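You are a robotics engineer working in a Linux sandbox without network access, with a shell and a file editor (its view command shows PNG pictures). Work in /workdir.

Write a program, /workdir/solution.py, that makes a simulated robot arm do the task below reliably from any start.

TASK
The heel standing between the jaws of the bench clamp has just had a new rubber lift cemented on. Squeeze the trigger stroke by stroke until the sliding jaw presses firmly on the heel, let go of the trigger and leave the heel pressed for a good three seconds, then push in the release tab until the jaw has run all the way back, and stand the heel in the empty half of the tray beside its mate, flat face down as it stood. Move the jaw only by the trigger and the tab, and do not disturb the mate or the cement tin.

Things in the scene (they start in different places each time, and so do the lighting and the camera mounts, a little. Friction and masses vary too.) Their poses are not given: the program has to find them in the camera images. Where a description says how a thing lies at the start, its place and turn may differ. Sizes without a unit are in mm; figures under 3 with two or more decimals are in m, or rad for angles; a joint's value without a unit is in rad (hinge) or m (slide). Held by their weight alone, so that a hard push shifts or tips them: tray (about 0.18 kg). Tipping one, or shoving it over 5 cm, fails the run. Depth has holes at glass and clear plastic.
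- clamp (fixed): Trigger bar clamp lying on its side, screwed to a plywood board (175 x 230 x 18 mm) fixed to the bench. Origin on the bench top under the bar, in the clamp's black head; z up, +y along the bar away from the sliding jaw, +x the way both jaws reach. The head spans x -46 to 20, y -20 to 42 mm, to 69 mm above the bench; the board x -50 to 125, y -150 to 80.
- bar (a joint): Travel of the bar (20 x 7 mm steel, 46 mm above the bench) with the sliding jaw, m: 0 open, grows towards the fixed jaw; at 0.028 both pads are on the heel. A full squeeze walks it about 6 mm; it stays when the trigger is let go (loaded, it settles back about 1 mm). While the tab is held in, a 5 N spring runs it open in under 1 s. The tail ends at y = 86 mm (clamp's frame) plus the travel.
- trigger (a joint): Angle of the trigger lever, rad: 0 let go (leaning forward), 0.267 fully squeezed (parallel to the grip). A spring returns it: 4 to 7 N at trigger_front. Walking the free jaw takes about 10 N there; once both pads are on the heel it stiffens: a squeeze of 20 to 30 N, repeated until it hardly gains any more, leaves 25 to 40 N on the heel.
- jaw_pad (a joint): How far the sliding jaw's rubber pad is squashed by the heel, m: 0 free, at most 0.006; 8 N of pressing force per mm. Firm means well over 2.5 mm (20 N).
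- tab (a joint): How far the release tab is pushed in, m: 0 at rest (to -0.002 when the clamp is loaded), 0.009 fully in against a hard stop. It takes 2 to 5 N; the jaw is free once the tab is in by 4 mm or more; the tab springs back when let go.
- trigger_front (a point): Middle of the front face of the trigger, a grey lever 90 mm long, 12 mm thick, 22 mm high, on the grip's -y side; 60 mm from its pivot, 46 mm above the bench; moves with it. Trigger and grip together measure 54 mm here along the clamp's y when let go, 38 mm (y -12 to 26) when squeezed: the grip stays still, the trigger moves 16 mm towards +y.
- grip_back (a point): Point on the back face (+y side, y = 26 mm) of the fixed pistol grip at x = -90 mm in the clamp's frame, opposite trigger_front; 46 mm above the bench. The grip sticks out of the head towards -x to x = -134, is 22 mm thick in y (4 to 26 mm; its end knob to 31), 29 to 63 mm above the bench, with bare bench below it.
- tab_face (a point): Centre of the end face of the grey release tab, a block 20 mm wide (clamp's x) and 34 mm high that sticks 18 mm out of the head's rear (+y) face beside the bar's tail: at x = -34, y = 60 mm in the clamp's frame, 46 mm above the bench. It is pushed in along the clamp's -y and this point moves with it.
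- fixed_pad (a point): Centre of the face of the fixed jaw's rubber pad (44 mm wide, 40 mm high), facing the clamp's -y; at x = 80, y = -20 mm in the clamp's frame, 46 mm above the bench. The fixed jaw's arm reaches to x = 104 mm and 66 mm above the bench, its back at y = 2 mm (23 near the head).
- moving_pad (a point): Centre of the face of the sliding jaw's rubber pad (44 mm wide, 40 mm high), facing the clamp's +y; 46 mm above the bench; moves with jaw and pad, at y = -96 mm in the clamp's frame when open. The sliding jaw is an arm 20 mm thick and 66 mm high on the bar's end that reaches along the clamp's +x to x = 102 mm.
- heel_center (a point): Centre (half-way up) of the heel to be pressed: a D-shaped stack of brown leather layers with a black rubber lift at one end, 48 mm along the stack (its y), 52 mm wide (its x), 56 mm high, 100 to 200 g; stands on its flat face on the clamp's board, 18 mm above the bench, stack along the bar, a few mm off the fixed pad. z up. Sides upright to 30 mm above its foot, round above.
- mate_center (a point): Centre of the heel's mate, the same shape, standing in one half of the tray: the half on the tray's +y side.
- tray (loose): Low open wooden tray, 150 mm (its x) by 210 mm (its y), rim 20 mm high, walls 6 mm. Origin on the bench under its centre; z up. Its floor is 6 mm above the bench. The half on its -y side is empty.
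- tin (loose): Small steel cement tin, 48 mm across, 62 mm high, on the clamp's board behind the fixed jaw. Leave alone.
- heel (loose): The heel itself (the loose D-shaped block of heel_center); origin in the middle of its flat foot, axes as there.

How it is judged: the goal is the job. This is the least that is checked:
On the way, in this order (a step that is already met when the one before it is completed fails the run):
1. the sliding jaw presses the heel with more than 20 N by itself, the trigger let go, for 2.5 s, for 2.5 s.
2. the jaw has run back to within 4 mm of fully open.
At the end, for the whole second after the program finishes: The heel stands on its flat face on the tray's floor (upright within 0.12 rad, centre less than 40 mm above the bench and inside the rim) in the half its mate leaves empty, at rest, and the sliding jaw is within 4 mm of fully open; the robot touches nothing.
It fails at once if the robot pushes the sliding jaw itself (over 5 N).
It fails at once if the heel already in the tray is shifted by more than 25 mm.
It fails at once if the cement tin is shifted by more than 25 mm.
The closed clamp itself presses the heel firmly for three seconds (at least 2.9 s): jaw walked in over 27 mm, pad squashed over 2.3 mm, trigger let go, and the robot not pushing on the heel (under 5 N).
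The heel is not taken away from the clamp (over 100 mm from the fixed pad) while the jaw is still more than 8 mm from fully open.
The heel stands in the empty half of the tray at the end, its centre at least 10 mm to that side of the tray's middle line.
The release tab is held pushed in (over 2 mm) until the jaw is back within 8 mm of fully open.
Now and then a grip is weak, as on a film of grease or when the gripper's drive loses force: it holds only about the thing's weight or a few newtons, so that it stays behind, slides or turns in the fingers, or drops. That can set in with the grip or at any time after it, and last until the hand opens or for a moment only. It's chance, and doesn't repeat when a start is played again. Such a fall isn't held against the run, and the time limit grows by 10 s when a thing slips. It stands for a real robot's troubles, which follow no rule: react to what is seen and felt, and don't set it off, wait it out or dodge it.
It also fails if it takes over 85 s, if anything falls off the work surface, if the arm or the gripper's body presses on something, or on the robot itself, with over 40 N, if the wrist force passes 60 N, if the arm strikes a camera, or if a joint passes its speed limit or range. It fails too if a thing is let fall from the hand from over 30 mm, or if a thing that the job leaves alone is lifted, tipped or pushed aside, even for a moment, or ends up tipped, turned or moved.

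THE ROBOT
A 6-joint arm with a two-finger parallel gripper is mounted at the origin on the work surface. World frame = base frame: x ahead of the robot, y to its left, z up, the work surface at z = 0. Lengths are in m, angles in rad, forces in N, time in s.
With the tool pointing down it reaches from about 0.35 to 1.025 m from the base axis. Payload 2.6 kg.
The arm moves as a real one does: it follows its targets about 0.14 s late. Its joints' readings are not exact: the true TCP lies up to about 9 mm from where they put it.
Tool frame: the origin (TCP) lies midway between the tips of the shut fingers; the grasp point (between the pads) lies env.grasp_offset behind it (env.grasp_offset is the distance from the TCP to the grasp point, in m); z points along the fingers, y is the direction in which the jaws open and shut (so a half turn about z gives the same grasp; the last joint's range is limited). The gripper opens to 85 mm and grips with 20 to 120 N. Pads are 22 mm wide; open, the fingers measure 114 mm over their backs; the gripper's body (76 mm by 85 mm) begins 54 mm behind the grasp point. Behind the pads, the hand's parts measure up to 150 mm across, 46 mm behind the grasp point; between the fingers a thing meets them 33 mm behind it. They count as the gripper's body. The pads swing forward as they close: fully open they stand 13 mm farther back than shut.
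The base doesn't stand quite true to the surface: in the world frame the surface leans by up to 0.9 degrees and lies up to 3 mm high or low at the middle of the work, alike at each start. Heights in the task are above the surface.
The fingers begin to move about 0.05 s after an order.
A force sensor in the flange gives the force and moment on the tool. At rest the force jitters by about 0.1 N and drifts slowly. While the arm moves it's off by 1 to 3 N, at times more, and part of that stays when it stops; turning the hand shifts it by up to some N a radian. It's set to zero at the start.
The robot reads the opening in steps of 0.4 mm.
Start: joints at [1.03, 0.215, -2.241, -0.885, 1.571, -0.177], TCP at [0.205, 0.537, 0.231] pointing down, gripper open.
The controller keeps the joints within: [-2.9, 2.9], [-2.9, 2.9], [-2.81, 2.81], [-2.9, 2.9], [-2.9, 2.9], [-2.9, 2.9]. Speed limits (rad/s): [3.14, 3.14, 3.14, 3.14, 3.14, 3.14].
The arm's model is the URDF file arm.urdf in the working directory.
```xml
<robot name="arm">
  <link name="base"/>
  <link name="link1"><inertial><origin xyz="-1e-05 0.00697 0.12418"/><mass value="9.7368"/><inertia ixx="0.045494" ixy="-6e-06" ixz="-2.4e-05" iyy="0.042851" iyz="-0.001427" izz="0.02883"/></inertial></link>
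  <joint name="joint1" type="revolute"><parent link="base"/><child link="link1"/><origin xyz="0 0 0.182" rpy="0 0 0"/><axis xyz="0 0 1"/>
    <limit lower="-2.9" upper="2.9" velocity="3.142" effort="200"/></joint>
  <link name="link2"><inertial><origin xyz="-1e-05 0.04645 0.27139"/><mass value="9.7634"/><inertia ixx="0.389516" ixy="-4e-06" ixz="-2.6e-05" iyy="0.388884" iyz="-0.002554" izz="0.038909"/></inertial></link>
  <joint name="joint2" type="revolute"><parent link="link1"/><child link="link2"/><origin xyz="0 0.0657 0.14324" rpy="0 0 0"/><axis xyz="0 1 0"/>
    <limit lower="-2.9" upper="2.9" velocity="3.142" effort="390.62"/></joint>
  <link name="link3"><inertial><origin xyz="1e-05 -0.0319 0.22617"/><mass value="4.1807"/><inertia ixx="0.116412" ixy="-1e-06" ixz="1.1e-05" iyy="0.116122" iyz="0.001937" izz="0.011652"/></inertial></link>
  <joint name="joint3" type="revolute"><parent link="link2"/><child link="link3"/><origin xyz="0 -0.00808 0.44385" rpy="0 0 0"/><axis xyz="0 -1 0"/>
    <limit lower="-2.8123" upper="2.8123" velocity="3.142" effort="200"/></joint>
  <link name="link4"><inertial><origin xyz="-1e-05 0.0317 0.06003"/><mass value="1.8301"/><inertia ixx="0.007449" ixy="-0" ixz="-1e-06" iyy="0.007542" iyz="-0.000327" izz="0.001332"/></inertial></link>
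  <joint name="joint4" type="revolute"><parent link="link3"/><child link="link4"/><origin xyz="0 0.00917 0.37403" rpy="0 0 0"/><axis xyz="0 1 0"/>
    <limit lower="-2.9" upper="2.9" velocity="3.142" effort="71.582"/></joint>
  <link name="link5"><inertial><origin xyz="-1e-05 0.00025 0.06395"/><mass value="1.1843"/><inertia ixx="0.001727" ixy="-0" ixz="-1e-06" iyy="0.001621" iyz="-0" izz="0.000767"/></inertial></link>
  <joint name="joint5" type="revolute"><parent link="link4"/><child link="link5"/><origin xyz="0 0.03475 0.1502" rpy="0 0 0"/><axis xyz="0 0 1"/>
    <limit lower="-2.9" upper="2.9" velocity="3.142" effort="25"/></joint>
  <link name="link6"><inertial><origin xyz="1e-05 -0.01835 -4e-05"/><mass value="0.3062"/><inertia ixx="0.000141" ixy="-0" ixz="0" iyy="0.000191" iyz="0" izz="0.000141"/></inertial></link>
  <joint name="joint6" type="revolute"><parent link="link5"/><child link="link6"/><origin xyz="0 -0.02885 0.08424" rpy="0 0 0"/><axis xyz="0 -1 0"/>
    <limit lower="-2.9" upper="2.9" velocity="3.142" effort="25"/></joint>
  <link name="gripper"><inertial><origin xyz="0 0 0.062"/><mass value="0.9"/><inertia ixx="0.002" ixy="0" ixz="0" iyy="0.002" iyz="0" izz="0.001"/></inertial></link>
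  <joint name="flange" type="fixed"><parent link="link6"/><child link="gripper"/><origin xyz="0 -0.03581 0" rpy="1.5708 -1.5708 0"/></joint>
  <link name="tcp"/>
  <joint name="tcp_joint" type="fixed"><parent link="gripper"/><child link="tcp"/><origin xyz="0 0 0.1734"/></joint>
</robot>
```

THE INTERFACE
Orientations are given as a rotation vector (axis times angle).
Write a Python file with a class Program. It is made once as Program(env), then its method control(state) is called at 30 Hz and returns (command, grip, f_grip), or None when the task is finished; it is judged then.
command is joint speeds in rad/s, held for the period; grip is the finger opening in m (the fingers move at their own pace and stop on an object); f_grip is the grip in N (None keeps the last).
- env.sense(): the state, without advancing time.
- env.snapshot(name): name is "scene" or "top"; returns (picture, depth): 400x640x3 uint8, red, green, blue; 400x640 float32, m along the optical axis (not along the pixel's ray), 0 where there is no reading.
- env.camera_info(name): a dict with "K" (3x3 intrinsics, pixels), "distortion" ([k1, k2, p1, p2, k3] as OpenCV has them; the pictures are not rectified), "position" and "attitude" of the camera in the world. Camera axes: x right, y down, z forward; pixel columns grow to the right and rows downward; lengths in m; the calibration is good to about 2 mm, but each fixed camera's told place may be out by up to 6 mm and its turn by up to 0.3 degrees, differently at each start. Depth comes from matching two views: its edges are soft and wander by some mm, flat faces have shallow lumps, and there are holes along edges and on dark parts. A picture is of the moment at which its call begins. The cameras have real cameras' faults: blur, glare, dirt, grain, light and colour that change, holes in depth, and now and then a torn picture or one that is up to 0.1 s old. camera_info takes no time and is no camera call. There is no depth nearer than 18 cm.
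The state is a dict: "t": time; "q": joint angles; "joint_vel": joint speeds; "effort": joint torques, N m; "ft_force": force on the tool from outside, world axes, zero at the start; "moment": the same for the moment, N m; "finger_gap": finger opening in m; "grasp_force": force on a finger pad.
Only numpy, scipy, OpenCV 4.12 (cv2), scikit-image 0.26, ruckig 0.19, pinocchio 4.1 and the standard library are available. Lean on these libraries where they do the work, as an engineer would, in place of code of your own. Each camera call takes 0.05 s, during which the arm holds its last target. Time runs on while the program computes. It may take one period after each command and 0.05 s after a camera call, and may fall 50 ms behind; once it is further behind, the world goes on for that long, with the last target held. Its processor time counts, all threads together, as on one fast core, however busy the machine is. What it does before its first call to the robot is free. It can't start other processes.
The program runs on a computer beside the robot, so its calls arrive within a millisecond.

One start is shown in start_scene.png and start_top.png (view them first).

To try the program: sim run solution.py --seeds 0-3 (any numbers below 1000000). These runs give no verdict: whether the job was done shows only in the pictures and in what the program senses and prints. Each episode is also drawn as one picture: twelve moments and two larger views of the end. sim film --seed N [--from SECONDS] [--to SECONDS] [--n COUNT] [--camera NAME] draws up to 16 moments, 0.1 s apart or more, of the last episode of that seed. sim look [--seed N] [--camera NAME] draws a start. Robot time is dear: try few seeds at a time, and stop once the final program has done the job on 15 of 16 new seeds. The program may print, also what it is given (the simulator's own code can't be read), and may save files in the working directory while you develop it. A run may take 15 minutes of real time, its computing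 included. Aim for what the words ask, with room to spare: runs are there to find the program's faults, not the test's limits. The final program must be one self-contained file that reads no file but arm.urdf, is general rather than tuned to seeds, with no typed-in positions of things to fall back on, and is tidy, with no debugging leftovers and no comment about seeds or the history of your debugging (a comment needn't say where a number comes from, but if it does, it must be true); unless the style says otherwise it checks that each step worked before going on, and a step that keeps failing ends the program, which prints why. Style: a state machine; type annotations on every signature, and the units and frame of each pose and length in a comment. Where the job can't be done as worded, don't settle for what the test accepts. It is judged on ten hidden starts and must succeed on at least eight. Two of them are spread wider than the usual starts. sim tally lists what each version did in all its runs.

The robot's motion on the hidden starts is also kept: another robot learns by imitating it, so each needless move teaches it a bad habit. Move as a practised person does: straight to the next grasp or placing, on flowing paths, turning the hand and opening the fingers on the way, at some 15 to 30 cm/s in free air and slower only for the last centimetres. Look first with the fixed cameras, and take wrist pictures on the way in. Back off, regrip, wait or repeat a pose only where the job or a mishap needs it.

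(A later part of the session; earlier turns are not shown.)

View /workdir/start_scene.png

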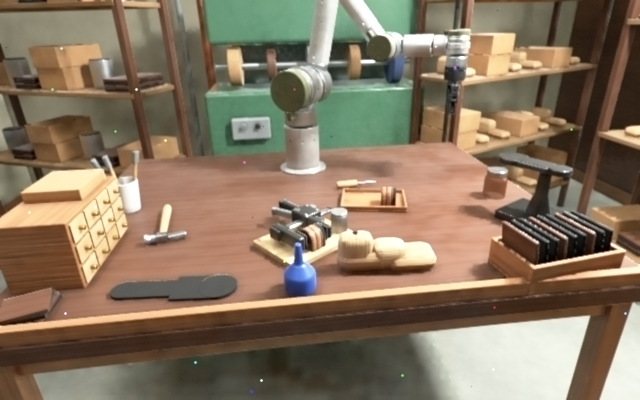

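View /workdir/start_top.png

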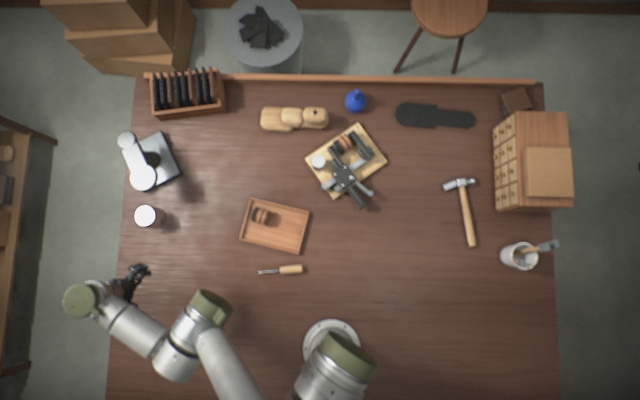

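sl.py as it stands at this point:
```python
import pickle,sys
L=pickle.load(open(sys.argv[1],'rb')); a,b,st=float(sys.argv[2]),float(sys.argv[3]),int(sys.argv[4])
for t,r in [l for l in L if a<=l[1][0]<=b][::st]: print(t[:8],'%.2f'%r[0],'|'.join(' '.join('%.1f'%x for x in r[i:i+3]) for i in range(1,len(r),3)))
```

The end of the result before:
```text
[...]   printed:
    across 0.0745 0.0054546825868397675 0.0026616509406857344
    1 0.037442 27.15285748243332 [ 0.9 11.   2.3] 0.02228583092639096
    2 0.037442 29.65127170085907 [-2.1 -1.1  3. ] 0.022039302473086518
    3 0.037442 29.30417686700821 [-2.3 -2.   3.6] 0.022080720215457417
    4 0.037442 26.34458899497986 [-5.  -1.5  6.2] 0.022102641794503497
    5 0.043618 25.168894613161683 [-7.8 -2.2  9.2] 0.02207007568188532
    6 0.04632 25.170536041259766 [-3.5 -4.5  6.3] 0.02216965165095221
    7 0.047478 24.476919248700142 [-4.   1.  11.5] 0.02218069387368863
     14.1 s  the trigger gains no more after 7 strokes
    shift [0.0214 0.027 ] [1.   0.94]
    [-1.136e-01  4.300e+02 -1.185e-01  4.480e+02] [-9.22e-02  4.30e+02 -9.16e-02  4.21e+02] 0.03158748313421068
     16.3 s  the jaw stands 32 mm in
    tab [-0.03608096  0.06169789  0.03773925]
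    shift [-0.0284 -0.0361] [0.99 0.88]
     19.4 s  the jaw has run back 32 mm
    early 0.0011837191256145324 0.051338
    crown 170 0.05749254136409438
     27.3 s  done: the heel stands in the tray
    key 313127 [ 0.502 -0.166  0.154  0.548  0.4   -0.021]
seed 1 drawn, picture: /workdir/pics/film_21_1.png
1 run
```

```bash
cd /workdir; sim film --seed 15 --from 10.4 --to 13.0 --n 4; python3 t2.py 347475; python3 sl.py data/log_347475.pkl 11.5 48 1 | awk -F'|' '{split($3,f," "); if (NR%15==0 || f[3]>15) print}' | head -90; ls -t pics | head -3
```

View /workdir/pics/h_347475.png

View /workdir/pics/film_20_15.png

```text
picture: /workdir/pics/part_1_15.png
[0.72413529 0.24784411 0.03137292]
1.6170011940000002 [0.10183145 0.25242068 0.02993981] [[-0.36  0.    0.93]
 [-0.93  0.   -0.36]
 [ 0.   -1.    0.  ]]
[0.5800211  0.34037522 0.03032514]
1.2579366269999999 [-0.0466218   0.34701261  0.02897727] [[ 0.   -1.    0.02]
 [-0.    0.02  1.  ]
 [-1.   -0.   -0.  ]]
[0.57535159 0.33727598 0.03063448]
1.1266567320000007 [-0.05089065  0.34477358  0.0295424 ] [[ 0.   -1.    0.01]
 [ 0.    0.01  1.  ]
 [-1.    0.    0.  ]]
FIND_HEE 11.97 56.8 267.5 95.0|10.2 285.2 102.7|7.2 2.1 -0.8|82.4 82.6 0.0
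FIND_HEE 12.47 109.0 246.3 47.8|111.7 241.9 61.2|10.2 2.4 1.2|82.0 81.8 0.0
FIND_HEE 12.97 90.2 253.4 17.5|91.6 251.2 19.2|7.8 3.0 0.4|82.0 81.8 0.0
FIND_HEE 13.47 90.2 253.4 17.4|90.6 253.0 17.6|7.8 2.0 0.1|47.3 54.0 0.0
FIND_HEE 13.97 90.2 250.0 39.4|90.5 253.1 18.1|10.1 3.6 0.6|36.7 50.2 24.7
FIND_HEE 14.47 76.4 260.7 109.8|90.0 251.7 100.6|8.4 1.5 -1.2|36.7 50.2 24.9
FIND_HEE 14.97 26.7 301.1 110.0|47.7 284.3 113.1|5.5 0.1 -0.9|36.7 50.2 24.9
FIND_HEE 15.47 -23.1 341.6 110.0|-0.6 328.6 117.8|1.4 -3.0 -1.6|36.7 50.2 24.9
FIND_HEE 15.97 -51.6 364.9 68.0|-45.3 363.0 102.1|-0.7 -4.6 -4.6|36.7 50.2 24.9
FIND_HEE 16.47 -51.6 364.9 30.6|-49.5 365.1 39.3|0.4 -5.0 -4.0|36.7 50.2 24.9
LET_GO 16.97 -51.6 364.9 29.4|-50.7 364.6 28.6|2.0 -7.1 -2.6|70.0 51.3 0.0
LET_GO 17.47 -53.2 337.1 47.8|-52.6 358.5 31.9|0.0 -4.5 -3.3|70.0 69.9 0.0
LET_GO 17.97 -56.4 281.7 84.6|-54.1 287.1 81.3|-0.3 -5.8 -2.2|70.0 69.9 0.0
LET_GO 18.62 -60.2 251.0 106.4|-58.2 272.4 88.8|0.9 -4.3 -4.2|70.1 69.9 0.0
LET_GO 19.12 -154.8 296.7 148.9|-115.4 269.7 134.9|1.8 -4.6 -1.8|74.8 74.1 0.0
LET_GO 19.62 -267.9 368.9 188.7|-228.2 343.1 175.9|2.0 -3.3 -0.6|80.5 79.5 0.0
LET_GO 20.12 -356.2 425.2 219.7|-341.0 411.2 212.3|-1.6 -2.9 0.1|85.0 84.9 0.0
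LET_GO 21.48 -331.1 422.2 207.1|-354.1 425.7 218.6|1.0 -3.1 0.6|84.4 84.9 0.0
LET_GO 21.98 -207.7 405.5 146.0|-251.8 412.8 165.9|1.9 -0.7 1.5|81.6 82.2 0.0
LET_GO 22.48 -83.5 388.4 84.3|-128.0 395.9 102.0|0.6 3.5 0.5|78.8 79.1 0.0
LET_GO 22.98 -50.5 346.3 30.1|-51.8 364.4 44.0|1.5 4.3 -1.0|78.0 78.0 0.0
LET_GO 23.48 -50.6 334.5 18.4|-50.2 335.4 18.7|0.6 3.7 -0.6|72.7 78.0 0.0
LET_GO 23.98 -50.6 334.5 18.4|-49.8 334.7 18.9|0.7 3.6 1.4|32.7 47.5 26.0
LET_GO 24.48 -50.6 330.5 65.1|-51.9 330.2 32.0|-0.7 2.1 -2.3|32.7 47.9 3.1
LET_GO 24.98 -50.7 331.8 111.9|-50.7 330.6 110.1|0.8 4.1 -0.7|66.0 34.0 0.0
LET_GO 25.48 -109.4 367.3 147.6|-66.6 353.7 136.8|2.3 1.9 0.2|69.4 68.3 0.0
LET_GO 25.98 -240.3 402.9 182.0|-193.4 391.5 173.8|1.1 1.5 -0.2|76.8 75.7 0.0
LET_GO 26.48 -367.4 437.4 215.5|-324.0 427.5 209.2|1.5 -1.6 0.7|84.0 83.0 0.0
LET_GO 27.80 -382.1 441.6 218.8|-384.4 442.0 220.1|2.0 -2.5 0.8|84.9 84.9 0.0
LET_GO 28.30 -275.9 422.2 170.1|-320.7 431.4 189.0|1.0 -2.9 0.6|82.7 83.0 0.0
LET_GO 28.80 -150.4 399.3 112.5|-195.7 408.4 129.2|0.5 1.4 -0.7|80.0 80.3 0.0
LET_GO 29.30 -55.2 369.1 56.0|-75.1 384.3 69.0|2.3 3.1 -2.2|78.0 78.0 0.0
LET_GO 29.80 -54.8 332.9 19.5|-55.9 339.2 23.0|-0.1 3.3 -1.0|78.0 78.0 0.0
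LET_GO 30.30 -54.8 332.3 18.9|-54.6 332.4 18.9|0.7 3.0 -1.0|51.3 57.9 0.0
LET_GO 30.80 -54.8 329.7 31.2|-54.0 332.1 19.6|2.0 5.8 4.9|35.3 47.9 26.4
LET_GO 31.30 -54.6 331.3 108.4|-52.8 328.7 90.6|2.5 4.1 -2.4|35.3 47.5 25.9
LET_GO 31.80 -53.0 348.7 110.0|-53.1 341.2 110.2|1.5 1.0 -2.3|35.3 47.5 25.9
LET_GO 32.30 -51.7 362.8 89.8|-47.2 357.5 111.3|0.8 -3.8 -2.1|35.3 47.5 26.0
LET_GO 32.80 -51.7 363.0 32.1|-50.2 360.8 43.5|0.1 -4.8 -3.6|35.3 47.5 26.0
LET_GO 33.30 -51.7 363.0 28.5|-50.3 362.3 27.9|0.5 -5.5 -1.7|66.0 49.0 0.0
LET_GO 33.80 -53.1 339.4 52.1|-53.2 358.8 32.4|-0.3 -4.0 -2.4|66.0 66.0 0.0
LET_GO 34.30 -55.8 292.4 99.1|-54.0 298.2 95.1|-0.0 -5.9 -0.8|66.0 66.0 0.0
LET_GO 34.95 -69.4 273.2 128.6|-57.8 281.6 108.8|-0.1 -5.0 -2.2|66.8 66.4 0.0
LET_GO 35.45 -183.3 331.9 165.9|-140.5 307.8 155.2|2.0 -5.5 -0.5|73.8 72.6 0.0
LET_GO 35.95 -302.3 396.5 201.7|-260.9 372.9 190.3|1.5 -3.6 -0.5|81.2 79.9 0.0
LET_GO 36.45 -363.3 429.6 220.0|-361.3 424.9 218.7|1.7 -2.6 -0.1|85.0 84.9 0.0
LET_GO 37.74 -304.6 417.5 194.1|-346.0 426.2 210.6|0.1 -2.0 -0.1|84.4 84.5 0.0
LET_GO 38.24 -178.6 391.5 138.8|-223.6 402.5 157.0|4.2 -3.1 -1.5|83.2 83.4 0.0
LET_GO 38.74 -60.7 366.2 82.3|-98.2 376.7 100.0|4.8 -2.4 3.0|82.1 82.2 0.0
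LET_GO 39.14 -54.5 354.9 27.3|-54.3 361.2 47.8|-2.1 -7.0 22.0|82.0 81.8 8.2
LET_GO 39.17 -54.8 354.3 23.9|-51.4 361.7 46.3|-2.5 -8.0 29.4|82.0 81.8 9.8
LET_GO 39.24 -55.2 353.4 18.9|-52.1 359.9 36.4|4.7 -3.4 3.1|82.0 81.8 0.6
LET_GO 39.41 -55.5 352.5 14.0|-53.9 357.2 20.2|0.0 -4.6 16.6|82.0 81.8 7.8
LET_GO 39.44 -55.5 352.4 13.8|-53.0 357.4 19.7|-2.4 -6.3 24.4|82.0 81.8 11.8
LET_GO 39.48 -55.5 352.4 13.7|-52.2 357.5 19.4|-2.9 -5.4 23.9|82.0 81.8 11.2
LET_GO 39.51 -55.5 352.4 13.7|-51.6 357.7 19.2|-3.3 -6.0 27.2|82.0 81.8 12.8
LET_GO 39.54 -55.5 352.4 13.7|-51.3 357.8 19.1|-3.4 -6.3 28.7|82.0 81.8 13.6
LET_GO 39.58 -55.5 352.4 13.7|-51.0 357.9 19.0|-3.9 -6.5 28.9|79.3 81.8 13.8
LET_GO 39.61 -55.5 352.4 13.7|-50.8 358.0 19.0|-3.8 -6.3 29.4|76.7 81.8 14.0
LET_GO 39.64 -55.5 352.4 13.7|-50.7 358.4 19.1|-4.8 -2.8 32.8|74.0 80.7 15.4
LET_GO 39.67 -55.5 352.4 13.7|-50.3 359.1 19.7|-5.0 -1.2 32.6|71.3 78.4 14.9
LET_GO 39.71 -55.5 352.4 13.7|-50.1 359.7 20.2|-6.2 -1.8 35.7|68.7 75.7 16.4
LET_GO 39.74 -55.5 352.4 13.7|-49.8 360.0 20.6|-8.4 -1.9 39.0|66.0 73.0 18.1
LET_GO 39.77 -55.5 352.4 13.7|-49.4 360.0 21.1|-9.8 -2.5 42.8|63.3 70.3 19.9
LET_GO 39.81 -55.5 352.4 13.7|-49.0 360.0 21.5|-11.0 -3.7 46.1|60.7 67.5 21.5
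LET_GO 39.84 -55.5 352.4 13.7|-48.7 360.0 21.8|-11.9 -5.0 48.5|58.0 64.8 23.2
LET_GO 39.88 -55.5 352.4 13.7|-48.1 359.2 22.1|-8.4 -10.2 48.4|55.3 62.1 22.5
LET_GO 39.91 -55.5 352.4 13.7|-47.6 358.5 22.1|-5.3 -11.7 47.0|52.7 59.4 22.4
LET_GO 39.94 -55.5 352.4 13.7|-47.2 357.7 22.1|-5.4 -13.1 48.6|50.0 56.7 22.7
LET_GO 39.98 -55.5 352.4 13.7|-46.9 357.0 22.1|-4.1 -14.8 46.6|47.3 54.0 19.1
LET_GO 40.01 -55.5 352.4 13.7|-46.7 356.9 22.2|-6.0 -12.1 48.9|44.7 52.9 37.5
LET_GO 40.04 -55.5 352.4 13.7|-46.7 356.9 22.3|-6.4 -13.4 50.1|42.0 52.5 38.4
LET_GO 40.08 -55.5 352.4 13.7|-46.7 356.9 22.3|-6.5 -12.8 49.9|39.3 52.5 38.1
LET_GO 40.11 -55.5 352.4 13.7|-46.7 356.9 22.3|-6.9 -12.3 50.6|36.7 52.5 38.0
LET_GO 40.14 -55.5 352.4 13.7|-46.7 356.9 22.3|-6.6 -12.7 50.1|36.7 52.5 38.2
LET_GO 40.17 -55.5 352.4 13.8|-46.7 356.9 22.3|-6.4 -12.9 50.4|36.7 52.5 38.2
LET_GO 40.21 -55.5 352.3 14.1|-46.7 356.9 22.3|-6.7 -12.5 50.3|36.7 52.5 38.0
LET_GO 40.24 -55.5 352.1 14.6|-46.7 356.9 22.3|-6.7 -12.6 50.5|36.7 52.5 38.1
LET_GO 40.27 -55.5 351.8 15.6|-46.7 356.9 22.3|-6.4 -12.7 50.4|36.7 52.5 38.2
LET_GO 40.31 -55.5 351.4 17.1|-46.7 356.9 22.3|-6.5 -12.6 50.4|36.7 52.5 38.1
LET_GO 40.34 -55.5 350.9 19.3|-46.7 356.9 22.3|-6.8 -12.6 50.5|36.7 52.5 38.1
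LET_GO 40.38 -55.5 350.4 22.3|-46.7 356.9 22.3|-6.9 -12.3 50.6|36.7 52.5 37.9
LET_GO 40.41 -55.5 349.8 26.0|-46.7 356.9 22.3|-6.5 -11.1 49.2|36.7 52.5 37.3
LET_GO 40.44 -55.5 349.3 30.5|-46.8 356.8 22.4|1.3 -6.4 37.3|36.7 52.5 35.5
LET_GO 40.48 -55.5 349.0 35.6|-47.2 356.6 22.5|6.9 -1.9 26.9|36.7 52.5 32.4
LET_GO 40.51 -55.5 348.7 41.3|-48.6 355.5 22.5|8.6 -1.6 15.7|36.7 52.5 28.8
LET_GO 40.74 -55.5 348.4 86.4|-56.9 349.4 46.2|5.4 -3.3 -1.2|36.7 52.5 25.8
LET_GO 41.24 -54.3 349.6 110.0|-55.5 349.4 104.5|4.2 -4.0 -0.6|36.7 52.5 25.8
LET_GO 41.74 -52.7 351.1 109.3|-53.4 350.8 107.4|1.7 -1.5 -1.7|36.7 52.5 25.8
LET_GO 42.24 -52.4 351.4 41.2|-51.4 351.7 66.0|2.4 -0.9 -1.1|36.7 52.5 25.8
h_347475.png
part_1_15.png
film_21_1.png
```

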